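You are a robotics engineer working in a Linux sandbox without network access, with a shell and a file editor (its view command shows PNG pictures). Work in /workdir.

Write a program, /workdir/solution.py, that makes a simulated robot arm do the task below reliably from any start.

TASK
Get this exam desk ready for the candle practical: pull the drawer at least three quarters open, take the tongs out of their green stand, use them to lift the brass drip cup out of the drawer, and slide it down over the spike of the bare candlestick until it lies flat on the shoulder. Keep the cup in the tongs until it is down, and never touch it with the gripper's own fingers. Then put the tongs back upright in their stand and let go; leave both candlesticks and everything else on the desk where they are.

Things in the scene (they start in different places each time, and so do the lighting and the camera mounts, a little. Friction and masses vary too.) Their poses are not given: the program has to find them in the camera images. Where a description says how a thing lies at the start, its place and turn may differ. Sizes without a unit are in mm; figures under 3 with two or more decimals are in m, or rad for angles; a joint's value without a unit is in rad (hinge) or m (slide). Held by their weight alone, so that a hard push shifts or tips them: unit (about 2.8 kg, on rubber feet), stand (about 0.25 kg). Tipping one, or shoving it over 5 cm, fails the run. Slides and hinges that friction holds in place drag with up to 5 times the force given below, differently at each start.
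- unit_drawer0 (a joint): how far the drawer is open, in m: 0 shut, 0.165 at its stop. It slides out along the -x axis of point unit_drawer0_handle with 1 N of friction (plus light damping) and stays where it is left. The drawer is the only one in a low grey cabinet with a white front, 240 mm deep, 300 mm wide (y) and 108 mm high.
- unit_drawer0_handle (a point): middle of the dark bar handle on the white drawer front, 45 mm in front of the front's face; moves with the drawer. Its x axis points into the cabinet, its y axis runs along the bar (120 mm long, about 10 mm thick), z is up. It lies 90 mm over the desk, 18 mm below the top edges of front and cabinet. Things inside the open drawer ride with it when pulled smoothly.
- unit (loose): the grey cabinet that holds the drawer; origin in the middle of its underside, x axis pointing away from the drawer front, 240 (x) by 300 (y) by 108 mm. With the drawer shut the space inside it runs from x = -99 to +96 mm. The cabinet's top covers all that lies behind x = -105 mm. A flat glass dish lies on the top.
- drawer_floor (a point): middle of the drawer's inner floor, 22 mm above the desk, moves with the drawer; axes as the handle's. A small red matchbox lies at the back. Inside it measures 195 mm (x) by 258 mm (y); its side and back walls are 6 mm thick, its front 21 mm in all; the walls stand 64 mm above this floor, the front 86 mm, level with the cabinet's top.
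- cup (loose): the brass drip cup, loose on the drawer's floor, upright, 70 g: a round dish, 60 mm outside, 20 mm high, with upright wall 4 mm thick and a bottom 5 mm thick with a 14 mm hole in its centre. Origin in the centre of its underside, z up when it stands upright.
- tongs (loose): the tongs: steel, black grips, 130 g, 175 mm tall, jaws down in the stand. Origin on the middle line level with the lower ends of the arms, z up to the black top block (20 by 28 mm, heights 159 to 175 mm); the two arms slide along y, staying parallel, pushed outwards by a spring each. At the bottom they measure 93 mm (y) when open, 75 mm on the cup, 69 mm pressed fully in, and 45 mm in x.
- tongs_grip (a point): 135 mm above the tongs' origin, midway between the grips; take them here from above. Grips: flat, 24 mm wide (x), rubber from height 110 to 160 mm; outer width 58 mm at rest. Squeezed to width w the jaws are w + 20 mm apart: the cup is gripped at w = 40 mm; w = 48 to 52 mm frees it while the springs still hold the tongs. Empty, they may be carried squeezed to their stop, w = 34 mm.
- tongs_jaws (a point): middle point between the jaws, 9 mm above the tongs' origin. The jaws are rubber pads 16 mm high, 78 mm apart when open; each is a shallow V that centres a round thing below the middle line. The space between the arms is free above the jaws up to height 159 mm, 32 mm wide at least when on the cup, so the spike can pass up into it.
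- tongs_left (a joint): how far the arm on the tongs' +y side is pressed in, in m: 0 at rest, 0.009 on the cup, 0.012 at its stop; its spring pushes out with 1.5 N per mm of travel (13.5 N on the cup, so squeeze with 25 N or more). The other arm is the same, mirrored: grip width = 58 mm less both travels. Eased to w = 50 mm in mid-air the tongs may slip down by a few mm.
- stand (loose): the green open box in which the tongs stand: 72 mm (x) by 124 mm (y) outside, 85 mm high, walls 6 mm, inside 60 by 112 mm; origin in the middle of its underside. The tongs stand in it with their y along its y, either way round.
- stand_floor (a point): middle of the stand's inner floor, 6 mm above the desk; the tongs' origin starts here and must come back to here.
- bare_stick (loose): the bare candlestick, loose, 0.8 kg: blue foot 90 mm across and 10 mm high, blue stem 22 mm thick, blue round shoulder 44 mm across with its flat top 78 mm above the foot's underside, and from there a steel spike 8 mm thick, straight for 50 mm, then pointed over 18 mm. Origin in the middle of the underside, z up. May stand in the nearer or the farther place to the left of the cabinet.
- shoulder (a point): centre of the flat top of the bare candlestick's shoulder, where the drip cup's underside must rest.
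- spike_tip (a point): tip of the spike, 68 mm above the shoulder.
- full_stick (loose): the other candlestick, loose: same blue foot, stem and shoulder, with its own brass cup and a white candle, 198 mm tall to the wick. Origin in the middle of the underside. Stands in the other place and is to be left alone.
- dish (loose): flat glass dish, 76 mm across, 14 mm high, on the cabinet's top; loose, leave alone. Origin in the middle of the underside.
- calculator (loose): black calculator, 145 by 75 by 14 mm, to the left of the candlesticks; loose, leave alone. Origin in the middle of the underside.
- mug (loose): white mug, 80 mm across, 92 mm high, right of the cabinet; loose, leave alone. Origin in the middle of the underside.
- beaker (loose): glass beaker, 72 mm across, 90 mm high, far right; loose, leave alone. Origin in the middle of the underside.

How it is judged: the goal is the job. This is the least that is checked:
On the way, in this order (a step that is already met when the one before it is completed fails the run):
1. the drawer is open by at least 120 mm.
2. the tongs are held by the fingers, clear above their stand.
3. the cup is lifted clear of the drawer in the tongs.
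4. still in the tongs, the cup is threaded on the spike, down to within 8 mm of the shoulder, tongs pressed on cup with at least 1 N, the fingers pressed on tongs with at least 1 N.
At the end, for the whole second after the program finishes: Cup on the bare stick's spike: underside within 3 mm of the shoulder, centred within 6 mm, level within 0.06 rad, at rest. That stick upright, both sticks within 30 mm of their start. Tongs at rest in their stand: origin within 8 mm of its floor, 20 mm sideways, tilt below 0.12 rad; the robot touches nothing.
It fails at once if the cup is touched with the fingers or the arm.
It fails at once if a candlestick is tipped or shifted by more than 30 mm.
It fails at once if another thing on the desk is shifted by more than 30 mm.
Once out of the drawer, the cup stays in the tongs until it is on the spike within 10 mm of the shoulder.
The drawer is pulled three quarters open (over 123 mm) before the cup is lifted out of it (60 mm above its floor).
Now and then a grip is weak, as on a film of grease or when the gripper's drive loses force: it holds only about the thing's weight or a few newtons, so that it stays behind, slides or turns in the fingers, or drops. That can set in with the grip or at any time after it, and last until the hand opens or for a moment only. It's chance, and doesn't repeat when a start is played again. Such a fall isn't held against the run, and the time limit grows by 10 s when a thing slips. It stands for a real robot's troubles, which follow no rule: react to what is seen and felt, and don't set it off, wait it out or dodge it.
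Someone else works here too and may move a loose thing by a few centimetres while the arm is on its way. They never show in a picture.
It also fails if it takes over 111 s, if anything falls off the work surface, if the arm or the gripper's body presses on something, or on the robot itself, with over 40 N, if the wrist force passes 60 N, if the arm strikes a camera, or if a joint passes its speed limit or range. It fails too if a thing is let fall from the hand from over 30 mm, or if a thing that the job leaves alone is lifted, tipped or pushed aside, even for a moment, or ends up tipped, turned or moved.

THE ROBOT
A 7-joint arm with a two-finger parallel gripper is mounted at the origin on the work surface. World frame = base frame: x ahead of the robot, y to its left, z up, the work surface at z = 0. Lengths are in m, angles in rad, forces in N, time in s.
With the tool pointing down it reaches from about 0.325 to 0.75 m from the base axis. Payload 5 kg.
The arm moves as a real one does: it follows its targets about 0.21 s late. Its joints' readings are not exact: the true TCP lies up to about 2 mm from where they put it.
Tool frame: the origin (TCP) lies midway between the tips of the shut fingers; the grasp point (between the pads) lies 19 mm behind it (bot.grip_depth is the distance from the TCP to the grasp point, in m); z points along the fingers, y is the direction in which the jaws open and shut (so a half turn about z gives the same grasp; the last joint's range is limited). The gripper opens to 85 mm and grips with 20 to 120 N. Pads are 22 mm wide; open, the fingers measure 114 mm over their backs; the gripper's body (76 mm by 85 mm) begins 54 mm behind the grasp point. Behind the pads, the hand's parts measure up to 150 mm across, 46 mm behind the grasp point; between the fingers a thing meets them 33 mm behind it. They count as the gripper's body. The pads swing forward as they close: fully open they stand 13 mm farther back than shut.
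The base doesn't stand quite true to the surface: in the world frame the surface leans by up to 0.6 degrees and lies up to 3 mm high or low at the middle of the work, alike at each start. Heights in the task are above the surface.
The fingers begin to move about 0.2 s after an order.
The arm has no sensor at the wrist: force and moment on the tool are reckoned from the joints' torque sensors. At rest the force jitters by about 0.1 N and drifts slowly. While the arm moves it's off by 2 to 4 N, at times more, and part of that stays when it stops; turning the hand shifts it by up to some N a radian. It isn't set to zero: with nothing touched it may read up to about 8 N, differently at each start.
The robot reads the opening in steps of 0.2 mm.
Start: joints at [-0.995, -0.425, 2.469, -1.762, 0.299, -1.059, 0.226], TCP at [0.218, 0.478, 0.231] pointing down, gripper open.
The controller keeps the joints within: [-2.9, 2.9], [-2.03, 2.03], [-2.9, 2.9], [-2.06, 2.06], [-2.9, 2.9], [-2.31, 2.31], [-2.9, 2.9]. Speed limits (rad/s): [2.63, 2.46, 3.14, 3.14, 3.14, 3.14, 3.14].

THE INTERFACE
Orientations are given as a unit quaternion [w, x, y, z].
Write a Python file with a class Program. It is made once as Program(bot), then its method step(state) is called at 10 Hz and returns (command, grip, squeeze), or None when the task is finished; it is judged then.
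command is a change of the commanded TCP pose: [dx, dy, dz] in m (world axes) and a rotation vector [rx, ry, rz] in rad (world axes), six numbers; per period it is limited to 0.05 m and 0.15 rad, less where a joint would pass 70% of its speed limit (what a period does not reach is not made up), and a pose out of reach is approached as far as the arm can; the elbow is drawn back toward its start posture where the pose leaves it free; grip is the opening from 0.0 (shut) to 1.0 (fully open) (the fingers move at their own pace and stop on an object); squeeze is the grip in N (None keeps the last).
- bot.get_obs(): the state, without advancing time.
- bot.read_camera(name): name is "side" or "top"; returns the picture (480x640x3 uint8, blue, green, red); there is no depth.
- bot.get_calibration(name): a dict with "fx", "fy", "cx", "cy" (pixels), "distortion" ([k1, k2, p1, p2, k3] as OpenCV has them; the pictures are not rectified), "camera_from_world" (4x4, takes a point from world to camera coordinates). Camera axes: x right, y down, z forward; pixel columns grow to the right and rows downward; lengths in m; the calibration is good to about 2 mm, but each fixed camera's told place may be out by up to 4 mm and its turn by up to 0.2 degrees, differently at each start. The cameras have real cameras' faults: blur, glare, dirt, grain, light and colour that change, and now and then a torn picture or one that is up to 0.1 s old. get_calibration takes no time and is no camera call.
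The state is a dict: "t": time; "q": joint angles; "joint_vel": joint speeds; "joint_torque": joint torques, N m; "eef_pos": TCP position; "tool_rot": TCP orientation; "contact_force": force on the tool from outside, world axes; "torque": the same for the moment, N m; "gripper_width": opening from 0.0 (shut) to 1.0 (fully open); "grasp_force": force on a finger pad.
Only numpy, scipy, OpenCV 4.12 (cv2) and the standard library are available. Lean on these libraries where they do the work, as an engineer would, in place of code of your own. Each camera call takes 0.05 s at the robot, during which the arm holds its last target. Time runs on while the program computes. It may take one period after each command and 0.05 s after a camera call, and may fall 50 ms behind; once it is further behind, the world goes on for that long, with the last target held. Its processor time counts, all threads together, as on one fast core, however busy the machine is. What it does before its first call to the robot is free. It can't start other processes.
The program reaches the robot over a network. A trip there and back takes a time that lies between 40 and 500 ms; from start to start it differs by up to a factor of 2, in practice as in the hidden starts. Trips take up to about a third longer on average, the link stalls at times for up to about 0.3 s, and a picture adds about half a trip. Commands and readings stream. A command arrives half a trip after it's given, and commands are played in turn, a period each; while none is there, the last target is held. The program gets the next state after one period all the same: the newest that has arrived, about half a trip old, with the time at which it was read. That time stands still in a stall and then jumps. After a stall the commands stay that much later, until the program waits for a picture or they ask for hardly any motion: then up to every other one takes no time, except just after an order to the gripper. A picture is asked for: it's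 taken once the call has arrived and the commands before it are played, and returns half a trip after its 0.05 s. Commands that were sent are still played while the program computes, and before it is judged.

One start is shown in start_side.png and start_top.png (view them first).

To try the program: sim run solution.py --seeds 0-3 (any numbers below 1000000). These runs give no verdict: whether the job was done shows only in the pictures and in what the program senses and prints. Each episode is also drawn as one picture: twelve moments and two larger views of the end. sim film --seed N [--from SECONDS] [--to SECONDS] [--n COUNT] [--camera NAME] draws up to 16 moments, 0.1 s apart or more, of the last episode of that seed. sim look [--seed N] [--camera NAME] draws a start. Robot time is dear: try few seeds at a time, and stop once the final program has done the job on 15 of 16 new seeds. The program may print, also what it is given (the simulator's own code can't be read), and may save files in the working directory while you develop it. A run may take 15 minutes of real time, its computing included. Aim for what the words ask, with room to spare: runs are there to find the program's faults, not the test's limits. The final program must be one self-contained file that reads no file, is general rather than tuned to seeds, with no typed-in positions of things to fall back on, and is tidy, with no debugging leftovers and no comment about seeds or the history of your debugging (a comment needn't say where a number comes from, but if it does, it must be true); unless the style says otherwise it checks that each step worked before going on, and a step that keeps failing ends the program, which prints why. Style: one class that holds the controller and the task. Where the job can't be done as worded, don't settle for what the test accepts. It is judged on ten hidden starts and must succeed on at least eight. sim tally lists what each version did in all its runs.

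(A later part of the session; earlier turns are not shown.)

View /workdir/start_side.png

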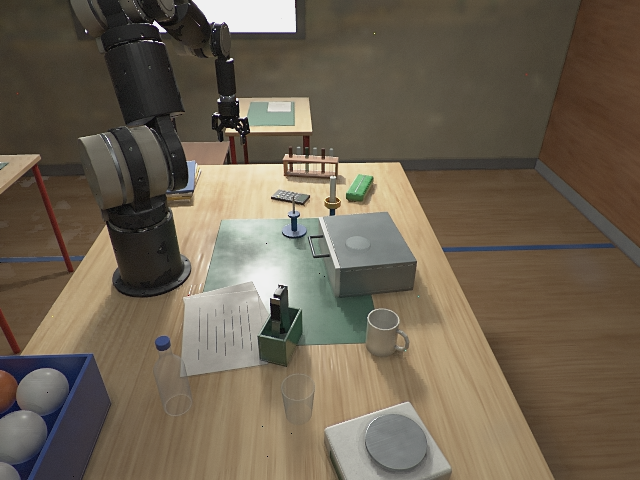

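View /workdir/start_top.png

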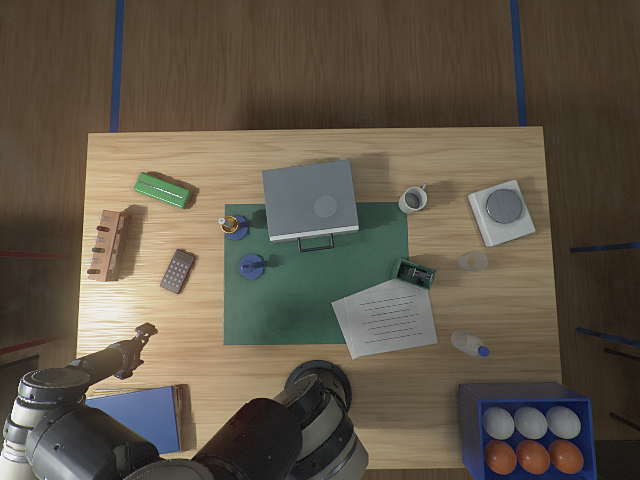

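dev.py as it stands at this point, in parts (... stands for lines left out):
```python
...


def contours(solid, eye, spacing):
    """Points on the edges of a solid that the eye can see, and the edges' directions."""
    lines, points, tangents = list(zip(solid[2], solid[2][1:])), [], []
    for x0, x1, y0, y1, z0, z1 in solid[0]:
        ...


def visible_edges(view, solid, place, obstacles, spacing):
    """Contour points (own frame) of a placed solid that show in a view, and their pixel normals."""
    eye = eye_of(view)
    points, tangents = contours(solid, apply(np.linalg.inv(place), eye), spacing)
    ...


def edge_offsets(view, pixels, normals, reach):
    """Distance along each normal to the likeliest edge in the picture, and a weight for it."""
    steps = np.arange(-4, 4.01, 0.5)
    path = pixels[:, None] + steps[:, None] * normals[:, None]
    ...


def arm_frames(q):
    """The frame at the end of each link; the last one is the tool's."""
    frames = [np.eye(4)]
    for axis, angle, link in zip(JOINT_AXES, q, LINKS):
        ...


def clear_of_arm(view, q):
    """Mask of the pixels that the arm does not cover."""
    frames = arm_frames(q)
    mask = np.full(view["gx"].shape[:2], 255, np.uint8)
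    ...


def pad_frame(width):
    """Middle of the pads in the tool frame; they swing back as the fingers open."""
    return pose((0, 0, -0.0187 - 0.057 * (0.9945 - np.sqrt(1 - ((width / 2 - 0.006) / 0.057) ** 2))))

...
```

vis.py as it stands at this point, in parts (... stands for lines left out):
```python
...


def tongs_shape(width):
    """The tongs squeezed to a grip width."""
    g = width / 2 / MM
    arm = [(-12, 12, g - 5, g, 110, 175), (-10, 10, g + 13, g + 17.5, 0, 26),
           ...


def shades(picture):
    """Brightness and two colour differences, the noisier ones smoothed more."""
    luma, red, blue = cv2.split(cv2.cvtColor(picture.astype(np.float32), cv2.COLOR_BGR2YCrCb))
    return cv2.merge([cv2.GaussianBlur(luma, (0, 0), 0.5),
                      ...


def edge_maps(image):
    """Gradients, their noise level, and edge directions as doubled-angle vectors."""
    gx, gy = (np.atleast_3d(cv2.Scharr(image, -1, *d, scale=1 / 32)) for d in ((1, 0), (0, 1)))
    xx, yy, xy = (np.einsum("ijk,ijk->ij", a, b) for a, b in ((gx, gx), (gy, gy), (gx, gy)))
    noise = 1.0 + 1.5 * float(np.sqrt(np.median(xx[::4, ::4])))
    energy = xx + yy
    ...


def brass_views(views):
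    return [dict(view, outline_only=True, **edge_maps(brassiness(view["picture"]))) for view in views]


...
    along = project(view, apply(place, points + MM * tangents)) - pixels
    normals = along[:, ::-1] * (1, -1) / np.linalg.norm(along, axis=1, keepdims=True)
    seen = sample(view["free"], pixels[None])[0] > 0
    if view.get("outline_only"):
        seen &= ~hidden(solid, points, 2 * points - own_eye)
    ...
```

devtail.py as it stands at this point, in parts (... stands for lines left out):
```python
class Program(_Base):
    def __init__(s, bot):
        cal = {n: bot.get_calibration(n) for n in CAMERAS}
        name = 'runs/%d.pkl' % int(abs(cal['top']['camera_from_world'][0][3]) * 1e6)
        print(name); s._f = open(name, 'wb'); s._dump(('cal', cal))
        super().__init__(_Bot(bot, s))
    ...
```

```bash
cd /workdir; cat > solution.py <<'E'
"""Candle practical: open the drawer, thread the drip cup on the spike with the tongs, put them back.

Things are located by fitting wire models of them to the edges in both cameras' pictures, after the
cameras have been aligned with the robot's own hand and base. Poses are 4x4 matrices.
"""
import cv2
import numpy as np
from scipy.optimize import least_squares
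from scipy.spatial.transform import Rotation

cv2.setNumThreads(1)

MM = 1e-3
PERIOD = 0.1
CAMERAS = ("top", "side")
MAX_SETBACKS = 3            # per step of the task

# Finger openings and force. The tongs are kept just off their hard stop.
OPEN, TOUCHING, EASED, PRESSED = 0.085, 0.060, 0.0525, 0.036
SQUEEZE = 26
CLOSING_SPEED = 0.03
# The grip is so high that the tongs' arms end between the pads, clear of the knuckles.
GRIP_HEIGHT = 0.159
# The hand leans outward on the tongs: upright, it cannot come nearer the base than about 0.47 m.
GRIP_LEAN = 0.2

DESK = np.array([-1.2e-3, 5.5e-3, -9.5e-3])    # the desk's height is DESK . (1, x, y)
STAND_FLOOR, DRAWER_FLOOR, SHOULDER, CABINET_TOP, SPIKE_TIP = 0.006, 0.022, 0.078, 0.108, 0.146
OVER_CABINET, OVER_CANDLE = 0.14, 0.215        # heights of the jaws on the way
DRAWER_AJAR, DRAWER_ENOUGH, DRAWER_OPEN = 0.055, 0.132, 0.150

# How far a fit may stray from its start: standard deviations of shift and turn, own axes.
FIXED = (0, 0, 0, 0, 0, 0)
SLIDING = (0.02, 0.02, 0, 0, 0, 0)
SLIDING_AND_TURNING = (0.02, 0.02, 0, 0, 0, 0.1)


# ---------------------------------------------------------------- poses

def pose(position=(0, 0, 0), rotvec=(0, 0, 0)):
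    matrix = np.eye(4)
    matrix[:3, :3] = cv2.Rodrigues(np.array(rotvec, float))[0]
    matrix[:3, 3] = position
    return matrix


inverse = np.linalg.inv


def up(height):
    return pose((0, 0, height))


def turn(x=0.0, y=0.0, z=0.0):
    return pose(rotvec=(x, y, z))


def apply(matrix, points):
    return points @ matrix[:3, :3].T + matrix[:3, 3]


def rotvec_of(matrix):
    return Rotation.from_matrix(matrix[:3, :3]).as_rotvec()


def yaw_of(matrix):
    return np.arctan2(matrix[1, 0], matrix[0, 0])


def apart(a, b):
    """Horizontal distance between two poses."""
    return np.linalg.norm(a[:2, 3] - b[:2, 3])


def level(place, height=0.0, yaw=None):
    """The pose that stands upright at a height over the desk, above or below a given one."""
    x, y = place[:2, 3]
    flat = pose((x, y, DESK @ (1, x, y) + height), (DESK[2], -DESK[1], 0))
    return flat @ turn(z=yaw_of(place) if yaw is None else yaw)


def height_of(place):
    return place[2, 3] - level(place)[2, 3]


# ---------------------------------------------------------------- the arm

JOINT_AXES = np.array([(0, 0, 1), (0, 1, 0), (0, 0, 1), (0, -1, 0), (0, 0, 1), (0, -1, 0), (0, 0, 1)])
LINKS = np.array([(0, 0, 0.3626), (0, 0.1105, 0.4212), (0, 0, 0), (0, -0.0957, 0.3402), (0, 0, 0),
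                  (0, -0.0692, 0.3729), (0, 0, 0)])
JOINT_LIMITS = np.array([2.9, 2.03, 2.9, 2.06, 2.9, 2.31, 2.9])
SWIVEL, SWIVEL_ANGLE = 2, 2.3   # the spare joint, and about where the controller leaves it
FLANGE = np.array([0, 0, -0.16])    # the point of the tool about which moments are given
# The arm's bulk as capsules: link, two ends, radius.
BULK = [(1, (0, -0.10, -0.42), (0, 0, -0.42), 0.105), (1, (0, 0, -0.42), (0, 0, 0), 0.09),
        (3, (0, 0.08, -0.34), (0, 0, -0.34), 0.105), (3, (0, 0, -0.34), (0, 0, 0), 0.07),
        (5, (0, 0.13, -0.373), (0, 0.03, -0.373), 0.072), (5, (0, 0, -0.373), (0, 0, -0.09), 0.045),
        (6, (0, -0.045, -0.06), (0, 0.045, -0.06), 0.028), (6, (0, -0.03, -0.02), (0, 0.03, -0.02), 0.016)]


def arm_frames(q):
    """The frame at the end of each link; the last one is the tool's."""
    frames = [np.eye(4)]
    for axis, angle, link in zip(JOINT_AXES, q, LINKS):
        frames.append(frames[-1] @ pose(rotvec=axis * angle) @ pose(link))
    return frames[1:-1] + [frames[-1] @ turn(z=np.pi)]


def solve_arm(tool, q):
    """Joint angles near q for a tool pose, and their room to the limits (negative: out of reach)."""
    def error(free):
        offset = inverse(tool) @ arm_frames(np.insert(free, SWIVEL, SWIVEL_ANGLE))[-1]
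        return np.r_[offset[:3, 3], 0.3 * rotvec_of(offset)]

    fit = least_squares(error, np.delete(q, SWIVEL), method="lm", max_nfev=80, xtol=1e-3)
    q = np.insert(fit.x, SWIVEL, SWIVEL_ANGLE)
    short_of_stretched = -q[3] - 0.5
    return q, min(*(JOINT_LIMITS - np.abs(q)), short_of_stretched) if fit.cost < 1e-6 else -1.0


def pointing_down(lean=0.0):
    """Tool orientation with the jaws along y and the wrist leaning toward +x."""
    return turn(y=lean) @ turn(x=np.pi)


def pad_frame(width):
    """Middle of the pads in the tool frame; they swing back as the fingers open."""
    return up(-0.0187 - 0.057 * (0.9945 - np.sqrt(1 - ((width / 2 - 0.006) / 0.057) ** 2)))


# ---------------------------------------------------------------- shapes

def shape(boxes=(), cylinders=(), paths=()):
    """Boxes (x0, x1, y0, y1, z0, z1), upright cylinders (radius, z0, z1) and bare lines, in mm."""
    lines = [line for path in paths for line in zip(path, path[1:])]
    return (np.reshape(boxes, (-1, 6)) * MM, np.reshape(cylinders, (-1, 3)) * MM,
            np.reshape(lines, (-1, 2, 3)) * MM)


def tongs_shape(width):
    """The tongs squeezed to a grip width."""
    g = width / 2 / MM
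    arm = [(-12, 12, g - 5, g, 110, 175), (-10, 10, g + 13, g + 17.5, 0, 26),
           (-21, -10, g + 5, g + 11, 1, 17), (10, 21, g + 5, g + 11, 1, 17)]
    mirrored = [(x0, x1, -y1, -y0, z0, z1) for x0, x1, y0, y1, z0, z1 in arm]
    slopes = [[(x, side * (g - 1), 108), (x, side * (g + 16), 26)] for x in (-10, 10) for side in (-1, 1)]
    return shape(arm + mirrored + [(-10, 10, -14, 14, 159, 175)], paths=slopes)


BODY = [(-105, 120, -150, 150, 0, 108)]
FRONT = [(-120, -105, -150, 150, 4, 108), (-170, -160, -60, 60, 85, 95),
         (-160, -120, -60, -50, 85, 95), (-160, -120, 50, 60, 85, 95)]
WALLS = [(-105, 96, -135, -129, 16, 86), (-105, 96, 129, 135, 16, 86), (-105, -99, -129, 129, 16, 86)]
STICK = [(45, 0, 10), (11, 10, 70), (22, 70, 78)]
CABINET, SHUT_CABINET, DRAWER_FRONT, DRAWER = (shape(b) for b in (BODY, BODY + FRONT, FRONT, FRONT + WALLS))
STAND = shape([(-36, 36, -62, 62, 0, 85), (-30, 30, -56, 56, 85, 85)])
BARE_STICK = shape(cylinders=STICK + [(4, 78, 134)])
FULL_STICK = shape(cylinders=STICK + [(30, 78, 98), (10, 98, 190)])
CUP = shape(cylinders=[(29, 0, 20)])
LOOSE_TONGS = tongs_shape(0.058)
ROBOT_BASE = shape(cylinders=[(117, 0, 8), (88, 8, 250)])
# The open hand's outline in the tool frame, as the top camera sees it in the start posture.
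HAND = shape(paths=[[(x, y, -60) for x, y in [
    (36, -94), (8.5, -93.5), (-11, -74), (-11, -67), (-7, -61), (-11.5, -55.5), (-13.5, -46.5),
    (-23, -31), (-22, -26), (-12, -24.5), (-5, -7), (-6, 7.5), (-11.5, 26), (-9.5, 42),
    (-22.5, 56.5), (-22.5, 61), (-10, 70.5), (14.5, 71.5), (34, 46.5), (34, 38.5), (25, 35),
    (27, 24), (32.5, 12.5), (50, 2), (73, -18.5)]]])


def hidden(solid, points, eye):
    """Which points a solid hides from the eye; all in the solid's own frame."""
    ray = eye - points + 1e-9
    skin = 0.5 * MM
    result = np.zeros(len(points), bool)
    for box in solid[0]:
        if box[5] > box[4]:
            a, b = (box[::2] + skin - points) / ray, (box[1::2] - skin - points) / ray
            result |= np.minimum(a, b).max(1).clip(0) < np.maximum(a, b).min(1)
    for radius, z0, z1 in solid[1]:
        a, b = (np.array([[z0 + skin], [z1 - skin]]) - points[:, 2]) / ray[:, 2]
        enter, leave = np.minimum(a, b).clip(0), np.maximum(a, b)
        nearest = -(points[:, :2] * ray[:, :2]).sum(1) / (ray[:, :2] ** 2).sum(1)
        spot = points[:, :2] + np.clip(nearest, enter, leave)[:, None] * ray[:, :2]
        result |= (enter < leave) & (np.linalg.norm(spot, axis=1) < radius - skin)
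    return result


def covered(obstacles, points, eye):
    """Which points of the world any of the (solid, pose) obstacles hides from the eye."""
    result = np.zeros(len(points), bool)
    for solid, place in obstacles:
        result |= hidden(solid, apply(inverse(place), points), apply(inverse(place), eye))
    return result


def contours(solid, eye, spacing):
    """Points on the edges of a solid that the eye can see, and the edges' directions."""
    lines, points, tangents = list(solid[2]), [], []
    for x0, x1, y0, y1, z0, z1 in solid[0]:
        corners = [(x0, y0), (x1, y0), (x1, y1), (x0, y1)]
        for a, b in zip(corners, corners[1:] + corners[:1]):
            lines += [((*a, z), (*b, z)) for z in {z0, z1}] + [((*a, z0), (*a, z1))]
    side = np.array([-eye[1], eye[0]]) / np.hypot(*eye[:2])
    for radius, z0, z1 in solid[1]:
        lines += [((*(s * side), z0), (*(s * side), z1)) for s in (-radius, radius)]
        angle = np.linspace(0, 2 * np.pi, 4 + 2 * int(np.pi * radius / spacing), endpoint=False)
        for z in (z0, z1):
            points.append(np.c_[radius * np.cos(angle), radius * np.sin(angle), z + 0 * angle])
            tangents.append(np.c_[-np.sin(angle), np.cos(angle), 0 * angle])
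    starts, ends = np.array(lines).transpose(1, 0, 2)
    ways = ends - starts
    counts = (np.linalg.norm(np.cross(ways, eye), axis=1) / np.linalg.norm(eye) / spacing).astype(int)
    line = np.repeat(np.arange(len(counts)), counts)
    share = (np.arange(len(line)) - (counts.cumsum() - counts)[line] + 0.5) / counts[line]
    points = np.vstack(points + [starts[line] + share[:, None] * ways[line]])
    tangents = np.vstack(tangents + [ways[line] / np.linalg.norm(ways[line], axis=1, keepdims=True)])
    seen = ~hidden(solid, points, eye)
    return points[seen], tangents[seen]


# ---------------------------------------------------------------- pictures
# A view is a dict: the camera, its rectified picture, the picture's edges, and what the arm leaves free.

def project(view, points):
    h = apply(view["camera"], points) @ view["K"].T
    return h[..., :2] / h[..., 2:]


def sample(image, pixels):
    return np.atleast_3d(cv2.remap(image, pixels.astype(np.float32), None, cv2.INTER_LINEAR))


def clear_of_arm(view, q):
    """Mask of the pixels that the arm does not cover."""
    frames = arm_frames(q)
    mask = np.full((480, 640), 255, np.uint8)
    for link, a, b, radius in BULK:
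        centres = apply(frames[link], np.linspace(a, b, 12))
        radii = radius * view["K"][0, 0] / apply(view["camera"], centres)[:, 2]
        for pixel, size in zip(project(view, centres), radii):
            cv2.circle(mask, (int(pixel[0]), int(pixel[1])), int(size), 0, -1)
    return mask


def shades(picture):
    """Brightness and two colour differences, the noisier ones smoothed more."""
    luma, red, blue = cv2.split(cv2.cvtColor(picture.astype(np.float32), cv2.COLOR_BGR2YCrCb))
    return cv2.merge([cv2.GaussianBlur(luma, (0, 0), 0.5),
                      1.5 * cv2.GaussianBlur(red, (0, 0), 0.9),
                      1.5 * cv2.GaussianBlur(blue, (0, 0), 0.9)])


def brassiness(picture):
    """How much redder than blue each pixel is; in this, brass stands out from wood as one blob."""
    blue, _, red = cv2.split(cv2.GaussianBlur(picture.astype(np.float32), (0, 0), 0.8))
    return 250 * (red - blue) / (red + blue + 40)


def edge_maps(image):
    """Gradients, their noise level, and edge directions as doubled-angle vectors."""
    gx, gy = (np.atleast_3d(cv2.Scharr(image, -1, *d, scale=1 / 32)) for d in ((1, 0), (0, 1)))
    xx, yy, xy = (np.einsum("ijk,ijk->ij", a, b) for a, b in ((gx, gx), (gy, gy), (gx, gy)))
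    noise = 1.0 + 1.5 * float(np.sqrt(np.median(xx[::4, ::4])))
    energy = xx + yy
    scale = energy + 0.5 * cv2.GaussianBlur(energy, (0, 0), 2) + 2 * noise ** 2
    return {"gx": gx, "gy": gy, "noise": noise, "field": cv2.merge([(xx - yy) / scale, 2 * xy / scale])}


def brass_views(views):
    return [dict(view, outline_only=True, **edge_maps(brassiness(view["picture"]))) for view in views]


def visible_edges(view, solid, place, obstacles, spacing=4 * MM):
    """Contour points (own frame) of a placed solid that show in a view, and their pixel normals."""
    eye = inverse(view["camera"])[:3, 3]
    own_eye = apply(inverse(place), eye)
    points, tangents = contours(solid, own_eye, spacing)
    world = apply(place, points)
    pixels = project(view, world)
    along = project(view, apply(place, points + MM * tangents)) - pixels
    normals = along[:, ::-1] * (1, -1) / np.linalg.norm(along, axis=1, keepdims=True)
    seen = (sample(view["free"], pixels[None]).ravel() > 0) & ~covered(obstacles, world, eye)
    if view.get("outline_only"):
        seen &= ~hidden(solid, points, 2 * points - own_eye)
    return points[seen], normals[seen]


def edge_support(view, pixels, normals):
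    """How well the picture's edges run along given ones, for each row of pixels (-1 to 1)."""
    doubled = np.c_[normals[:, 0] ** 2 - normals[:, 1] ** 2, 2 * normals.prod(1)]
    field = sample(view["field"], pixels).reshape(len(pixels), -1)
    return field @ doubled.ravel().astype(np.float32) / (len(normals) + 10)


def edge_offsets(view, pixels, normals, reach):
    """Distance along each normal to the likeliest edge in the picture, and a weight for it."""
    steps = np.arange(-4, 4.01, 0.5)
    path = pixels[:, None] + steps[:, None] * normals[:, None]
    strength = np.linalg.norm(sample(view["gx"], path) * normals[:, 0, None, None]
                              + sample(view["gy"], path) * normals[:, 1, None, None], axis=2)
    middle = strength[:, 2:-2]
    peaks = (middle >= strength[:, 1:-3]) & (middle > strength[:, 3:-1])
    best = (peaks * np.sqrt(middle) * np.exp(-0.5 * (steps[2:-2] / reach) ** 2)).argmax(1) + 2
    before, peak, after = (strength[np.arange(len(best)), best + k] for k in (-2, 0, 2))
    offset = steps[best] + (0.5 * (before - after) / np.minimum(before - 2 * peak + after, -1e-6)).clip(-0.5, 0.5)
    weight = peaks.any(1) * peak ** 2 / (peak ** 2 + (2 * view["noise"]) ** 2)
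    return offset, 2 * weight / (1 + (offset / (0.6 * reach)) ** 2) ** 2


def search(views, solid, starts, span, obstacles=(), step=3 * MM, spacing=6 * MM, keep=1):
    """The best-supported poses among the starts shifted by up to +-span along the first one's axes."""
    axes = [step * np.arange(-round(s / step), round(s / step) + 1) for s in span]
    grid = np.stack(np.meshgrid(*axes), -1).reshape(-1, 3) @ starts[0][:3, :3].T
    scores = np.zeros((len(starts), len(grid)))
    for view in views:
        moved = (grid @ (view["K"] @ view["camera"][:3, :3]).T).astype(np.float32)
        for row, place in zip(scores, starts):
            points, normals = visible_edges(view, solid, place, obstacles, spacing)
            if len(points):
                h = (apply(view["camera"] @ place, points) @ view["K"].T).astype(np.float32)
                u, v, w = (moved[:, k, None] + h[:, k] for k in range(3))
                row += edge_support(view, cv2.merge([u / w, v / w]), normals)
    found = []
    for _ in range(keep):
        start, cell = np.unravel_index(scores.argmax(), scores.shape)
        found.append(pose(grid[cell]) @ starts[start])
        scores[:, np.linalg.norm(grid - grid[cell], axis=1) < 0.02] = -np.inf
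    return found


def refine(views, solid, start, freedom, obstacles=(), aligned=True):
    """Fit a pose to the pictures' edges. Returns it, and each view's support and pixel offset.

    Each view may be shifted a little against the others, or a lot if the cameras are not aligned yet.
    """
    edges = [(k, view, *visible_edges(view, solid, start, obstacles)) for k, view in enumerate(views)]
    edges = [edge for edge in edges if len(edge[2])]
    slack = 0.3 if aligned else 2.0
    scale = np.r_[freedom, np.full(2 * len(views), slack)]
    x, support = np.zeros(len(scale)), np.zeros(len(views))
    if not aligned:
        shifts = np.mgrid[-5:5.1:0.5, -5:5.1:0.5].reshape(2, -1).T
        for k, view, points, normals in edges:
            merit = edge_support(view, project(view, apply(start, points)) + shifts[:, None], normals)
            x[6 + 2 * k:8 + 2 * k] = shifts[np.argmax(merit - 0.003 * (shifts ** 2).sum(1))] / slack
    for reach in (1.5, 1.5, 1.2, 1, 1, 1):
        place = start @ pose(*(x * scale)[:6].reshape(2, 3))
        offsets = (x * scale)[6:].reshape(-1, 2)
        matrix, vector = np.eye(len(x)), -x
        for k, view, points, normals in edges:
            pixels = project(view, apply(place, points))
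            jacobian = np.zeros((len(points), len(x)))
            for j in np.flatnonzero(freedom):
                nudged = place @ pose(*(1e-4 * np.eye(6)[j]).reshape(2, 3))
                jacobian[:, j] = ((project(view, apply(nudged, points)) - pixels) * normals).sum(1) / 1e-4
            jacobian[:, 6 + 2 * k:8 + 2 * k] = normals
            jacobian *= scale
            error, weight = edge_offsets(view, pixels + offsets[k], normals, reach)
            matrix += jacobian.T * weight @ jacobian
            vector = vector + jacobian.T @ (weight * error)
            support[k] = edge_support(view, (pixels + offsets[k])[None], normals)[0]
        x += np.linalg.solve(matrix, vector)
    return place, support, offsets


def best_of(fits):
    return max(fits, key=lambda fit: fit[1].sum())


def turned(place, limit, step):
    """A pose turned about its z axis in steps of up to +-limit, least first."""
    count = round(limit / step)
    return [place @ turn(z=k * step) for k in sorted(range(-count, count + 1), key=abs)]


def detect(views, solid, starts, span, obstacles=(), **grid):
    """Find a thing in a stretch of the desk, with cameras that are not aligned yet."""
    freedom = SLIDING_AND_TURNING if len(starts) > 1 else SLIDING
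    return best_of([refine(views, solid, level(place), freedom, obstacles, aligned=False)
                    for place in search(views[:1], solid, starts, span, keep=3, **grid)])


def relocate(views, solid, last, obstacles=()):
    """Where a thing is now that may have been moved a few centimetres, and its support in each view."""
    is_round = len(solid[1]) > 0
    freedom = SLIDING if is_round else SLIDING_AND_TURNING
    starts = [last] if is_round else turned(last, 0.24, 0.06)
    spacing = 5 * MM if is_round else 12 * MM
    stayed, *others = [refine(views, solid, start, freedom, obstacles) for start in
                       [last] + search(views, solid, starts, (0.06, 0.06, 0), obstacles, spacing=spacing, keep=2)]
    moved = best_of(others)
    if moved[1].sum() > max(stayed[1].sum() + 0.1, 0.3):
        return moved[:2]
    sure = len(views) > 1 and stayed[1].min() > 0.3 or stayed[1].max() > 0.3 and apart(stayed[0], last) > 4 * MM
    return stayed[0] if sure else last, stayed[1]


def align_cameras(views, fits, heights):
    """Correct the cameras so that they agree with the robot, the desk and each other.

    The fits are the hand's, the base's, and then those of things on the desk; each one is taken as a
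    point at some height on its axis. Returns the cameras, and the shift that each fitted pose needs.
    """
    marks = np.array([apply(fit[0], np.array([0, 0, height])) for fit, height in zip(fits, heights)])
    doubt = np.array([[MM] * 3, [0.3 * MM] * 3] + [[0.05, 0.05, 0.5 * MM]] * (len(fits) - 2))
    sightings = [(i, k, project(views[k], marks[i]) + offsets[k])
                 for i, (_, support, offsets) in enumerate(fits) for k in np.flatnonzero(support > 0.2)]

    def corrected(x):
        cameras = [{"K": view["K"], "camera": pose(2.3 * MM * c[:3], 0.002 * c[3:]) @ view["camera"]}
                   for view, c in zip(views, x[:12].reshape(2, 6))]
        return cameras, x[12:].reshape(-1, 3) * doubt

    def residuals(x):
        cameras, shifts = corrected(x)
        pixels = [project(camera, marks + shifts) for camera in cameras]
        return np.concatenate([x] + [(pixels[k][i] - seen) / 0.25 for i, k, seen in sightings])

    return corrected(least_squares(residuals, np.zeros(12 + marks.size), loss="soft_l1", f_scale=2).x)


# ---------------------------------------------------------------- the program

class Program:
    """The task is a generator that yields one command per period; a setback is a RuntimeError."""

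    def __init__(self, bot):
        self.bot = bot
        self.state = bot.get_obs()
        self.cameras = {}
        for name in CAMERAS:
            c = bot.get_calibration(name)
            K = np.array([[c["fx"], 0, c["cx"]], [0, c["fy"], c["cy"]], [0, 0, 1]])
            maps = cv2.initUndistortRectifyMap(K, np.array(c["distortion"]), None, K, (640, 480), cv2.CV_32FC1)
            self.cameras[name] = {"K": K, "maps": maps, "camera": np.array(c["camera_from_world"])}
        self.target = self.tool()           # the pose commanded so far
        self.width = self.order = OPEN      # the finger opening wanted, and the one ordered so far
        self.cabinet = self.stand = self.stick = self.candle = None
        self.cup = self.tongs = None        # where they rest, if that is known
        self.opened = 0.0
        self.held = None                    # the tongs in the frame of the pads, while they are held
        self.has_cup = self.cup_placed = False
        self.lost_at = None                 # where something last left the hand by accident
        self.doubtful = 0                   # readings in a row that tell of a lost load
        self.plan = self.run()

    def step(self, state):
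        self.state = state
        try:
            trouble = self.load_trouble()
            command = self.plan.throw(RuntimeError(trouble)) if trouble else next(self.plan)
        except StopIteration:
            return None
        if 0 < self.width < min(self.order, TOUCHING):
            self.order = max(self.width, min(self.order, TOUCHING + 3 * MM) - CLOSING_SPEED * PERIOD)
        else:
            self.order = self.width
        return command, self.order / OPEN, SQUEEZE

    def say(self, text):
        print(f"{self.state['t']:5.1f} s: {text}")

    # ------------------------------------------------------------ feeling

    def tool(self):
        rotvec = Rotation.from_quat(self.state["tool_rot"], scalar_first=True).as_rotvec()
        return pose(self.state["eef_pos"], rotvec)

    def opening(self):
        return self.state["gripper_width"] * OPEN

    def held_tongs(self):
        return self.tool() @ pad_frame(self.opening()) @ self.held

    def tool_for(self, tongs, width):
        """The tool pose that puts the held tongs at a pose."""
        return tongs @ inverse(pad_frame(width) @ self.held)

    def cup_in_jaws(self):
        return 0.038 < self.opening() < 0.043

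    def load_trouble(self):
        """Notice that the tongs or the cup have left their grip."""
        tongs_gone = self.held is not None and self.state["grasp_force"] < 0.6 and self.opening() < 0.0545
        cup_gone = self.has_cup and not self.cup_in_jaws()
        self.doubtful = self.doubtful + 1 if tongs_gone or cup_gone else 0
        if self.doubtful < 2:
            return None
        self.doubtful, self.lost_at = 0, self.held_tongs()
        if self.has_cup:
            self.has_cup, self.cup = False, None
        if tongs_gone:
            self.held = self.tongs = None
        return "the tongs slipped out of the fingers" if tongs_gone else "the cup slipped out of the tongs"

    # ------------------------------------------------------------ moving

    def command(self, goal):
        change = np.r_[goal[:3, 3] - self.target[:3, 3], rotvec_of(goal @ inverse(self.target))]
        self.target = goal
        return change

    def wait(self, seconds, until=lambda: False):
        end = self.state["t"] + seconds
        while self.state["t"] < end and not until():
            yield np.zeros(6)

    def glide(self, goal, speed=0.35, arc=False):
        """Send a smooth move, straight or in an arc round the base, without waiting for the arm."""
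        start = self.target
        a, b, rotvec = start[:3, 3], goal[:3, 3], rotvec_of(goal @ inverse(start))
        length = np.linalg.norm(b - a)
        seconds = max(np.pi / 2 * length / speed, 1.25 * np.linalg.norm(rotvec), 2.6 * length ** 0.5)
        for share in 0.5 - 0.5 * np.cos(np.linspace(0, np.pi, int(seconds / PERIOD) + 2)[1:]):
            between = pose(rotvec=share * rotvec) @ start
            between[:3, 3] = a + share * (b - a)
            if arc:
                radius = (1 - share) * np.hypot(*a[:2]) + share * np.hypot(*b[:2])
                between[:2, 3] *= radius / np.hypot(*between[:2, 3])
            yield self.command(between)

    def settle(self):
        start, calm = self.state["t"], 0
        while calm < 2 and self.state["t"] < start + 2.5:
            before = self.state
            yield np.zeros(6)
            if self.state["t"] > before["t"]:
                there = np.linalg.norm(self.state["eef_pos"] - self.target[:3, 3]) < 1.5 * MM
                still = np.linalg.norm(self.state["eef_pos"] - before["eef_pos"]) < 0.7 * MM
                calm = calm + 1 if still and (there or self.state["t"] > start + 1.3) else 0

    def move(self, goal, speed=0.35, arc=False):
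        """Go to a pose and come to rest there, making up for what a joint limit swallowed."""
        for _ in range(4):
            yield from self.glide(goal, speed, arc)
            yield from self.settle()
            offset = inverse(goal) @ self.tool()
            if np.linalg.norm(offset[:3, 3]) < 2 * MM and (np.abs(rotvec_of(offset)) < (0.01, 0.01, 0.05)).all():
                return
            self.target = self.tool()
        raise RuntimeError("the arm does not get to its goal")

    def descend(self, stages, limit):
        """Go through (goal, speed) stages until something pushes back with a force of `limit`.

        Returns the change of force and moment that stopped the arm, or None if it got through.
        """
        def wrench():
            return np.r_[self.state["contact_force"], self.state["torque"]]

        def commands():
            for goal, speed in stages:
                start = self.target
                way = goal[:3, 3] - start[:3, 3]
                for share in np.linspace(0, 1, int(np.linalg.norm(way) / speed / PERIOD) + 2)[1:]:
                    yield self.command(pose(share * way) @ start)
            yield from self.wait(1.2, lambda: self.state["eef_pos"][2] < self.target[2, 3] + 0.8 * MM)

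        free = wrench()
        for command in commands():
            yield command
            change = wrench() - free
            if change[2] > limit:
                yield self.command(pose(self.state["eef_pos"] - self.target[:3, 3]) @ self.target)
                return change
            if change[2] < 1:
                free += 0.3 * change
        return None

    def set_width(self, width):
        self.width = width
        while self.order != width:
            yield np.zeros(6)
        yield from self.wait(1.0, lambda: abs(self.opening() - width) < MM)

    def rise(self, height, speed=0.25):
        """Go straight up until the jaws, or the bare fingers, are at a height."""
        lowest = self.target if self.held is None else self.target @ pad_frame(self.width) @ self.held
        if height > height_of(lowest):
            yield from self.glide(up(height - height_of(lowest)) @ self.target, speed)

    def first_in_reach(self, options, tool_poses, room=0.05):
        """The first option whose tool poses the arm can take, or else the one that comes nearest."""
        rooms = []
        for option in options:
            rooms.append(min(solve_arm(tool, self.state["q"])[1] for tool in tool_poses(option)))
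            if rooms[-1] > room:
                break
        return options[int(np.argmax(rooms))]

    # ------------------------------------------------------------ seeing

    def look(self, *names):
        pictures = {name: self.bot.read_camera(name) for name in names or CAMERAS}
        self.state = self.bot.get_obs()
        views = []
        for name, raw in pictures.items():
            camera = self.cameras[name]
            picture = cv2.remap(raw, *camera["maps"], cv2.INTER_CUBIC)
            views.append(dict(camera, picture=picture, free=clear_of_arm(camera, self.state["q"]),
                              **edge_maps(shades(picture))))
        return views

    def look_from_aside(self, spot):
        """Take the arm to where it hides least of a spot from the top camera, and look."""
        top = self.cameras["top"]
        around = apply(spot, np.mgrid[-1:2, -1:2, 0:1].reshape(3, -1).T * (0.04, 0.07, 0))

        def in_view(lookout):
            free = clear_of_arm(top, solve_arm(lookout, self.state["q"])[0])
            return np.count_nonzero(sample(free, project(top, around)[None]))

        right, left = (pose(p) @ pointing_down(GRIP_LEAN) for p in ((0.42, -0.28, 0.29), (0.38, 0.33, 0.37)))
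        lookout = max((right, left), key=in_view)
        if lookout is left or self.target[1, 3] > 0.2:
            yield from self.rise(OVER_CANDLE + 0.01)
        yield from self.move(lookout, 0.45, arc=True)
        return self.look()

    def drawer(self):
        return self.cabinet @ pose((-self.opened, 0, 0))

    def furniture(self):
        return [(CABINET, self.cabinet), (DRAWER, self.drawer()), (FULL_STICK, self.candle)]

    def load(self):
        """What the hand holds, as obstacles."""
        return [] if self.held is None else [(tongs_shape(self.opening()), self.held_tongs())]

    def surface_under(self, place):
        """The height of what a thing at this place would stand on."""
        def over(frame, x0, x1, half_width):
            x, y, _ = apply(inverse(frame), place[:3, 3])
            return x0 < x < x1 and abs(y) < half_width

        for height, frame, *extent in ((CABINET_TOP, self.cabinet, -0.105, 0.12, 0.15),
                                       (DRAWER_FLOOR, self.drawer(), -0.1, 0.1, 0.13),
                                       (STAND_FLOOR, self.stand, -0.03, 0.03, 0.056),
                                       (SHOULDER, self.stick, -0.006, 0.006, 0.006)):
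            if over(frame, *extent):
                return height
        return 0.0

    def hunt(self, views, solid, near, span, yaw_range, obstacles):
        """Find a thing that stands upright on any surface around a place; None if there is none."""
        fits = []
        for height in (0.0, DRAWER_FLOOR, SHOULDER, CABINET_TOP):
            starts = turned(level(near, height), yaw_range, 0.15)
            for start in search(views, solid, starts, (span, span, 0), step=4 * MM, keep=4):
                surface = self.surface_under(start)
                if abs(surface - height) < 0.01 and apart(start, self.candle) > 0.05:
                    freedom = SLIDING_AND_TURNING if yaw_range else SLIDING
                    fits.append(refine(views, solid, level(start, surface), freedom, obstacles))
        fits = [fit for fit in fits if fit[1].sum() > 0.35]
        return best_of(fits)[0] if fits else None

    def fit_tongs(self, views, solid, expected, pivot, span, obstacles):
        """Fit tongs that may have shifted by +-span, or swung about a height, from an expected pose."""
        swung = [expected @ up(pivot) @ turn(y=angle) @ up(-pivot)
                 for angle in sorted(np.arange(-0.36, 0.37, 0.03), key=abs)]
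        freedom = (3 * MM, span[1] / 3, span[2] / 8, 0, 0.02, 0)
        stayed, moved = (refine(views, solid, start, freedom, obstacles)
                         for start in [expected] + search(views, solid, swung, span, obstacles))
        return moved[0] if moved[1].sum() > stayed[1].sum() + 0.07 else stayed[0]

    def check_grip(self, views):
        """Measure how the tongs sit in the fingers; returns whether that is still a sound grip."""
        tongs = self.fit_tongs(views[-1:], tongs_shape(self.opening()), self.held_tongs(), GRIP_HEIGHT,
                               (0.003, 0, 0.03), self.furniture())
        self.held = inverse(self.tool() @ pad_frame(self.opening())) @ tongs
        pads = inverse(self.held) @ inverse(pointing_down(GRIP_LEAN))
        firm = self.opening() < max(self.width, 0.041) + 3 * MM
        return firm and -0.005 < pads[2, 3] - GRIP_HEIGHT < 0.012 and abs(rotvec_of(pads)[1]) < 0.12

    # ------------------------------------------------------------ the task

    def run(self):
        setbacks = {}
        while True:
            if self.cabinet is None:
                stage = self.survey
            elif self.opened < DRAWER_ENOUGH:
                stage = self.open_drawer
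            elif self.held is None and self.cup_placed and self.tongs_put_away():
                self.say("done: the cup is on the shoulder and the tongs are back in their stand")
                return
            elif self.held is None:
                stage = self.take_tongs
            elif self.has_cup:
                stage = self.thread_cup
            elif self.cup_placed or not self.sound_grip:
                stage = self.return_tongs
            else:
                stage = self.take_cup
            try:
                yield from stage()
            except RuntimeError as setback:
                name = stage.__name__.replace("_", " ")
                setbacks[name] = setbacks.get(name, 0) + 1
                self.say(f"{name}: {setback}")
                if setbacks[name] > MAX_SETBACKS:
                    self.say(f"giving up: '{name}' keeps failing")
                    return

    def tongs_put_away(self):
        if self.tongs is None:
            return False
        offset = inverse(self.stand) @ self.tongs
        return apart(self.tongs, self.stand) < 0.016 and np.hypot(*offset[:2, 2]) < 0.08

    def survey(self):
        yield np.zeros(6)
        views = self.look()
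        whole_top = dict(views[0], free=np.ones_like(views[0]["free"]))
        fits = {"hand": refine([whole_top], HAND, self.tool(), FIXED, aligned=False),
                "base": refine(views, ROBOT_BASE, pose(), FIXED, aligned=False),
                "cabinet": detect(views, SHUT_CABINET, turned(pose((0.7, 0.03, 0)), 0.4, 0.05), (0.15, 0.25, 0),
                                  step=6 * MM, spacing=25 * MM),
                "stand": detect(views, STAND, turned(pose((0.42, -0.3, 0)), 0.6, 0.12), (0.18, 0.22, 0),
                                step=5 * MM, spacing=12 * MM)}
        for name, solid in (("bare candlestick", BARE_STICK), ("full candlestick", FULL_STICK)):
            fits[name] = detect(views, solid, [pose((0.52, 0.3, 0))], (0.3, 0.22, 0),
                                [(SHUT_CABINET, fits["cabinet"][0])], step=4 * MM)
        for name, fit in fits.items():
            if fit[1].sum() < 0.35:
                raise RuntimeError(f"the {name} is not to be seen")
        if apart(fits["bare candlestick"][0], fits["full candlestick"][0]) < 0.05:
            raise RuntimeError("the candlesticks cannot be told apart")
        cameras, shifts = align_cameras(views, list(fits.values()), (-0.06, 0, 0.09, 0.06, 0.04, 0.07))
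        for name, camera in zip(CAMERAS, cameras):
            self.cameras[name].update(camera)
        places = [level(pose(shift) @ fit[0]) for shift, fit in zip(shifts, fits.values())]
        self.cabinet, self.stand, self.stick, self.candle = places[2:]
        self.tongs = self.stand @ up(STAND_FLOOR)

    def open_drawer(self):
        """Hook the shut fingers behind the handle, and once the drawer is ajar, behind its front.

        The handle of the open drawer would be too near the base for the arm.
        """
        def fingers(x, z, lean=0.0):
            return self.cabinet @ pose((x, 0, z)) @ pointing_down(lean)

        self.width = 0
        yield from self.rise(0.26)
        yield from self.glide(fingers(-0.14, 0.25), 0.45, arc=True)
        for _ in range(3):
            yield from self.move(fingers(-0.14, 0.128))
            before = self.cabinet
            self.cabinet = relocate(self.look(), CABINET if self.opened else SHUT_CABINET, before)[0]
            if apart(before, self.cabinet) < 3 * MM:
                break
            yield from self.rise(0.15)
        if self.opened < DRAWER_AJAR - 0.01:
            yield from self.glide(fingers(-0.14 - self.opened, 0.128))
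            yield from self.pull(fingers, -0.14 - self.opened, -0.149 - DRAWER_AJAR, 0.077, 0.1)
        ajar = max(self.opened, DRAWER_AJAR)
        yield from self.glide(fingers(-0.087 - ajar, 0.128))
        yield from self.pull(fingers, -0.087 - ajar, -0.095 - DRAWER_OPEN, 0.094, 0.27)
        self.width = OPEN
        yield from self.rise(0.22)
        views = yield from self.look_from_aside(self.cabinet @ pose((-0.04 - DRAWER_OPEN, 0, DRAWER_FLOOR)))
        self.cabinet = relocate(views, CABINET, self.cabinet)[0]
        front = search(views, DRAWER_FRONT, [self.cabinet @ pose((-0.083, 0, 0))], (0.083, 0, 0), step=2 * MM)[0]
        front = refine(views, DRAWER_FRONT, front, (0.02, 0, 0, 0, 0, 0))[0]
        self.opened = max(-(inverse(self.cabinet) @ front)[0, 3], 0.0)
        if self.opened < DRAWER_ENOUGH:
            raise RuntimeError(f"the drawer is only {self.opened / MM:.0f} mm open")
        self.say(f"the drawer is {self.opened / MM:.0f} mm open")
        self.find_cup(views)

    def pull(self, fingers, start, end, height, lean):
        """Dip the fingers to a height, draw them from start to end, and lift them off."""
        yield from self.glide(fingers(start, height), 0.08)
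        yield from self.glide(fingers(end, height, lean), 0.09)
        yield from self.glide(fingers(end + 0.006, height, lean))
        yield from self.glide(fingers(end + 0.006, 0.128, lean))

    def cup_area(self):
        return self.drawer() @ pose((-0.03, 0, DRAWER_FLOOR)) if self.lost_at is None else level(self.lost_at)

    def find_cup(self, views):
        self.cup = self.hunt(brass_views(views), CUP, self.cup_area(), 0.11 if self.lost_at is None else 0.2, 0,
                             self.furniture() + self.load())

    def plan_grip(self, tongs):
        """Tool pose for the open hand at upright tongs, and the tongs' pose once the pads have closed.

        Far to the right the first joint runs out of range unless the hand leans sideways;
        the tongs then tip over their lower edge to match.
        """
        def at_grip(roll):
            return tongs @ up(GRIP_HEIGHT) @ turn(x=roll) @ pointing_down(GRIP_LEAN) @ inverse(pad_frame(EASED))

        roll = self.first_in_reach(np.arange(0, -0.28, -0.03), lambda roll: [at_grip(roll)], room=0.02)
        return at_grip(roll), tongs @ up(-0.043 * roll) @ turn(x=roll), TOUCHING - 0.035 * roll

    def take_tongs(self):
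        if self.tongs is None:
            yield from self.find_tongs()
        self.width = OPEN
        for _ in range(3):
            grip, gripped, touching = self.plan_grip(self.tongs)
            yield from self.move(grip @ up(-0.06), arc=True)
            if self.surface_under(self.tongs) != STAND_FLOOR:
                break
            before, self.stand = self.stand, relocate(self.look("side"), STAND, self.stand)[0]
            self.tongs = self.stand @ inverse(before) @ self.tongs
            if apart(before, self.stand) < 3 * MM:
                break
        yield from self.glide(grip, 0.1)
        self.width = touching
        yield from self.move(grip)
        self.width = EASED
        yield from self.glide(gripped @ up(GRIP_HEIGHT) @ pointing_down(GRIP_LEAN) @ inverse(pad_frame(EASED)), 0.06)
        yield from self.set_width(EASED)
        self.held, self.sound_grip = inverse(up(GRIP_HEIGHT) @ pointing_down(GRIP_LEAN)), True
        yield from self.glide(self.tool_for(gripped @ up(0.006), EASED))
        self.width = PRESSED
        yield from self.glide(self.tool_for(gripped @ up(0.02), PRESSED), 0.04)
        yield from self.move(self.tool_for(gripped @ up(OVER_CABINET), PRESSED), 0.18)
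        self.sound_grip = self.check_grip(self.look("side"))
        if not self.sound_grip:
            raise RuntimeError("the tongs have slipped in the fingers")
        self.say("the tongs are in the hand")

    def find_tongs(self):
        """Look for tongs that have left the fingers."""
        yield from self.settle()
        yield from self.set_width(OPEN)
        yield from self.rise(0.33)
        views = yield from self.look_from_aside(level(self.lost_at, 0.1))
        self.stand = relocate(views, STAND, self.stand)[0]
        obstacles = self.furniture() + [(STAND, self.stand)]
        self.tongs = self.hunt(views, LOOSE_TONGS, self.lost_at, 0.09, 0.45, obstacles)
        if self.tongs is None:
            raise RuntimeError("the tongs are nowhere to be seen standing")

    def take_cup(self):
        self.width = PRESSED
        yield from self.rise(OVER_CABINET)
        if self.cup is None:
            self.find_cup((yield from self.look_from_aside(self.cup_area())))
            if self.cup is None:
                raise RuntimeError("the cup is nowhere to be seen")
        jaws = self.plan_jaws(self.cup)
        hover = max(OVER_CABINET, height_of(jaws) + 0.09)
        if self.surface_under(jaws) != DRAWER_FLOOR or self.target[1, 3] > 0.2:
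            yield from self.rise(OVER_CANDLE)
            yield from self.glide(self.tool_for(level(jaws, OVER_CANDLE), PRESSED), arc=True)
        yield from self.move(self.tool_for(level(jaws, hover), PRESSED), arc=True)

        views = self.look()
        self.sound_grip = self.check_grip(views)
        if not self.sound_grip:
            raise RuntimeError("the tongs have slipped in the fingers")
        obstacles = self.furniture() + self.load()
        expected = sum(len(visible_edges(view, CUP, self.cup, obstacles)[0]) for view in views)
        cup, support = relocate(brass_views(views), CUP, self.cup, obstacles)
        if apart(cup, self.cup) > 5 * MM or (expected > 40 and support.max() < 0.15):
            self.cup = None
            raise RuntimeError("the cup has been moved")

        jaws = level(self.cup, height_of(self.cup), yaw_of(jaws))
        yield from self.glide(self.tool_for(jaws @ up(0.027), EASED), 0.15)
        self.width = EASED
        for _ in range(3):
            yield from self.move(self.tool_for(jaws @ up(0.027), EASED))
            yield from self.set_width(EASED)
            push = yield from self.descend([(self.tool_for(jaws @ up(0.003), EASED), 0.015)], 3.5)
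            if push is None or (inverse(jaws) @ self.held_tongs())[2, 3] < 0.009:
                break
            self.say("a jaw came down on the cup's rim; shifting")
            lever = apply(self.tool(), FLANGE) - self.held_tongs()[:3, 3]
            side = np.sign((push[3:] + np.cross(lever, push[:3])) @ jaws[:3, 0])
            yield from self.glide(self.tool_for(jaws @ up(0.03), EASED))
            jaws = jaws @ pose((0, 0.004 * side, 0))
        else:
            self.cup = None
            raise RuntimeError("the jaws do not get round the cup")
        if push is not None:
            yield from self.glide(up(0.003) @ self.target)
        yield from self.set_width(PRESSED)
        if not self.cup_in_jaws():
            self.cup, self.sound_grip = None, self.opening() < 0.038
            yield from self.set_width(EASED)
            yield from self.glide(up(0.03) @ self.target)
            raise RuntimeError("the jaws have not closed on the cup")
        self.has_cup = True
        self.cup_in_tongs = up(-(inverse(jaws) @ self.held_tongs())[2, 3])
        self.say("the cup is in the tongs")

    def plan_jaws(self, cup):
        """The tongs' pose round the cup, turned so that the jaws come down clear of everything."""
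        footprint = np.array([(x * i, y * j, 0.012) for x, y in ((0.015, 0.05), (0.026, 0.043))
                              for i in (-1, 1) for j in (-1, 1)])
        obstacles = self.furniture() + [(BARE_STICK, self.stick)]
        options = turned(level(cup, height_of(cup), yaw_of(self.cabinet)), 1.6, 0.2)
        clear = [jaws for jaws in options if not covered(obstacles, apply(jaws, footprint), cup[:3, 3] + (0, 0, 9)).any()]
        return self.first_in_reach(clear or options, lambda jaws: [self.tool_for(jaws, EASED)])

    def thread_cup(self):
        def over_spike(height):
            return self.tool_for(level(self.stick, height, yaw) @ inverse(self.cup_in_tongs), 0.04)

        yaw = self.first_in_reach(
            np.r_[1.5:3.0:0.35, 1.1, 0.7], room=0.1, tool_poses=lambda yaw: [
                self.tool_for(level(self.stick, height, yaw), 0.04) for height in (OVER_CANDLE, SHOULDER)])
        yield from self.rise(OVER_CANDLE, 0.2)
        yield from self.glide(over_spike(OVER_CANDLE), 0.3, arc=True)
        for _ in range(4):
            yield from self.move(over_spike(SPIKE_TIP + 0.022), 0.15)
            before = self.target
            views = self.look()
            self.sound_grip = self.check_grip(views)
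            tongs = self.held_tongs()
            cup, support, _ = refine(brass_views(views), CUP, tongs @ self.cup_in_tongs,
                                     (2.5 * MM, 2 * MM, 2.5 * MM, 0, 0, 0), self.load())
            if support.max() > 0.2:
                self.cup_in_tongs = inverse(tongs) @ cup
            self.stick = relocate(views, BARE_STICK, self.stick, self.furniture() + self.load() + [(CUP, cup)])[0]
            if apart(before, over_spike(SPIKE_TIP + 0.022)) < 5 * MM:
                break
        yield from self.move(over_spike(SPIKE_TIP + 0.006), 0.08)
        push = yield from self.descend([(over_spike(SPIKE_TIP - 0.012), 0.015), (over_spike(SHOULDER + 0.016), 0.04),
                                        (over_spike(SHOULDER + 0.005), 0.018), (over_spike(SHOULDER - 0.008), 0.005)], 3)
        gap = height_of(self.held_tongs() @ self.cup_in_tongs) - SHOULDER
        if push is None or gap > 0.006:
            raise RuntimeError("the cup met no shoulder" if push is None else "the cup is caught on the spike")
        self.has_cup, self.cup_placed = False, True
        self.lost_at = self.stick
        yield from self.set_width(EASED)
        yield from self.glide(up(0.028) @ self.target, 0.08)
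        self.width = PRESSED
        self.say("the cup is down on the shoulder")

    def return_tongs(self):
        self.width = PRESSED
        yield from self.rise(OVER_CANDLE if self.target[1, 3] > 0.15 else OVER_CABINET)
        for attempt in range(3):
            home = self.stand @ up(STAND_FLOOR)
            grip, gripped, touching = self.plan_grip(home)
            hover = self.tool_for(gripped @ up(OVER_CABINET), PRESSED)
            if self.target[1, 3] > 0.15:
                yield from self.glide(up(0.05) @ hover, 0.45, arc=True)
            yield from self.move(hover, arc=True)
            views = self.look()
            self.check_grip(views)
            before, self.stand = self.stand, relocate(views, STAND, self.stand, self.load())[0]
            if apart(before, self.stand) < 3 * MM:
                break
        if self.cup_placed:
            self.check_cup(views)
        yield from self.glide(self.tool_for(gripped @ up(0.09), PRESSED), 0.15)
        yield from self.glide(self.tool_for(gripped @ up(0.014), PRESSED), 0.1)
        self.width = EASED
        yield from self.move(self.tool_for(gripped @ up(0.009), EASED))
        yield from self.set_width(EASED)
        yield from self.descend([(self.tool_for(gripped @ up(-0.006), EASED), 0.008)], 3)
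        released = home @ inverse(gripped) @ self.target
        released[:3, :3] = self.target[:3, :3]
        self.held, self.width = None, touching
        yield from self.glide(released, 0.06)
        yield from self.set_width(OPEN)
        yield from self.move(self.target @ up(-0.07))
        self.tongs = self.fit_tongs(self.look("side"), LOOSE_TONGS, home, 0.0, (0.009, 0.009, 0), [(STAND, self.stand)])
        if not self.tongs_put_away():
            raise RuntimeError("the tongs do not stand upright in the stand")

    def check_cup(self, views):
        """Make sure that the cup has stayed on the shoulder."""
        seat = self.stick @ up(SHOULDER)
        obstacles = self.furniture() + self.load()
        expected = sum(len(visible_edges(view, CUP, seat, obstacles)[0]) for view in views)
        if expected > 60 and refine(brass_views(views), CUP, seat, SLIDING, obstacles)[1].max() < 0.12:
            self.cup_placed, self.cup = False, None
            raise RuntimeError("the cup is not on the candlestick")
E
cat > devtail.py <<'E'


import pickle, traceback
np.set_printoptions(precision=2, suppress=True, linewidth=200)
_Base = Program
_P = [None]
def _log(*a): print('      .%5.1f' % _P[0].state['t'], *a)
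def _nm(s): return next((k for k, v in globals().items() if v is s), 'tongs')
_rel = relocate
def relocate(views, solid, last, obstacles=()):
    r = _rel(views, solid, last, obstacles); _log('reloc', _nm(solid), (r[0][:2, 3] - last[:2, 3]) / MM, r[1]); return r
class _Bot:
    def __init__(s, bot, owner): s.b = bot; s.o = owner; s.grip_depth = bot.grip_depth
    def get_obs(s): return s.b.get_obs()
    def get_calibration(s, n): return s.b.get_calibration(n)
    def read_camera(s, n):
        im = s.b.read_camera(n); o = s.o
        o._dump(('shot', n, im, s.b.get_obs(), {k: v for k, v in vars(o).items() if isinstance(v, (np.ndarray, float))}, o.cameras[n]['camera']))
        return im
class Program(_Base):
    def __init__(s, bot):
        cal = {n: bot.get_calibration(n) for n in CAMERAS}; _P[0] = s
        name = 'runs/%d.pkl' % int(abs(cal['top']['camera_from_world'][0][3]) * 1e6)
        print(name); s._f = open(name, 'wb'); s._dump(('cal', cal))
        super().__init__(_Bot(bot, s))
    def _dump(s, x): pickle.dump(x, s._f); s._f.flush()
    def step(s, st):
        try: r = super().step(st)
        except Exception: print(traceback.format_exc()); r = None
        s._dump(('step', st, s.target, s.order))
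        return r
    def check_grip(s, v):
        r = super().check_grip(v); p = inverse(s.held) @ inverse(pointing_down(GRIP_LEAN))
        _log('grip', p[:3, 3] / MM, 'pitch %.3f' % rotvec_of(p)[1], r); return r
    def plan_grip(s, t):
        r = super().plan_grip(t); _log('plan', t[:2, 3], 'roll %.2f' % ((TOUCHING - r[2]) / .035)); return r
    def find_cup(s, v):
        super().find_cup(v); _log('cup', None if s.cup is None else apply(inverse(s.drawer()), s.cup[:3, 3]) / MM)
    def descend(s, st, l):
        if s.has_cup: _log('cup in tongs', s.cup_in_tongs[:3, 3] / MM, 'yaw %.2f' % yaw_of(s.target), s.stick[:2, 3])
        r = yield from super().descend(st, l)
        t = s.held_tongs() @ (s.cup_in_tongs if s.has_cup else np.eye(4))
        _log('descend', r, 'h %.1f' % (height_of(t) / MM)); return r
E
cat > go.sh <<'E'
cat solution.py devtail.py > dev.py; sim run dev.py --seeds $1 | grep -v "drawn, pic"
E
python3 - <<'E'
s=open('/workdir/solution.py').read()
s=s.replace("        self.has_cup = self.cup_placed = False\n","        self.cup_in_tongs = None\n        self.sound_grip = self.has_cup = self.cup_placed = False\n")
open('/workdir/solution.py','w').write(s)
E
sh go.sh 1
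```

```text
seed 1: ran (58.88 s, 1.3 s of it while the program computed)
  peaks (forces smoothed over 0.04 s; joint_speed as a share of its limit): {'wrist_N': 21.35, 'joint_speed': 0.32}
  printed:
    runs/7813.pkl
          .  6.0 reloc SHUT_CABINET [-0.26  0.53] [0.57 0.6 ]
          . 17.2 reloc CABINET [-0.03 -0.32] [0.55 0.54]
     17.2 s: the drawer is 148 mm open
          . 17.2 cup [-48.82 -10.61  22.  ]
          . 17.2 plan [ 0.39 -0.27] roll 0.00
          . 19.2 reloc STAND [0. 0.] [0.46]
          . 24.4 grip [ -0.19  -0.   158.28] pitch -0.001 True
     24.4 s: the tongs are in the hand
          . 27.4 grip [  1.26   0.   158.39] pitch 0.001 True
          . 27.4 reloc CUP [-0.44 -1.19] [0.49 0.59]
          . 31.2 descend None h 25.4
     32.8 s: the cup is in the tongs
          . 38.1 grip [  0.78   0.   158.22] pitch 0.002 True
          . 38.1 reloc BARE_STICK [0. 0.] [0.46 0.21]
          . 39.2 cup in tongs [ 2.04 -0.29 -0.63] yaw 1.50 [0.53 0.33]
          . 43.3 descend [-1.05  0.44  8.3  -0.24  0.16  0.02] h 79.7
     44.4 s: the cup is down on the shoulder
          . 45.3 plan [ 0.39 -0.27] roll -0.27
          . 49.5 grip [  0.77   0.   158.88] pitch 0.007 True
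          . 49.5 reloc STAND [0.3  0.49] [0.46 0.51]
          . 54.2 descend [-0.13  0.46  7.31 -0.19  0.33 -0.02] h 14.9
     57.4 s: done: the cup is on the shoulder and the tongs are back in their stand
1 run
```

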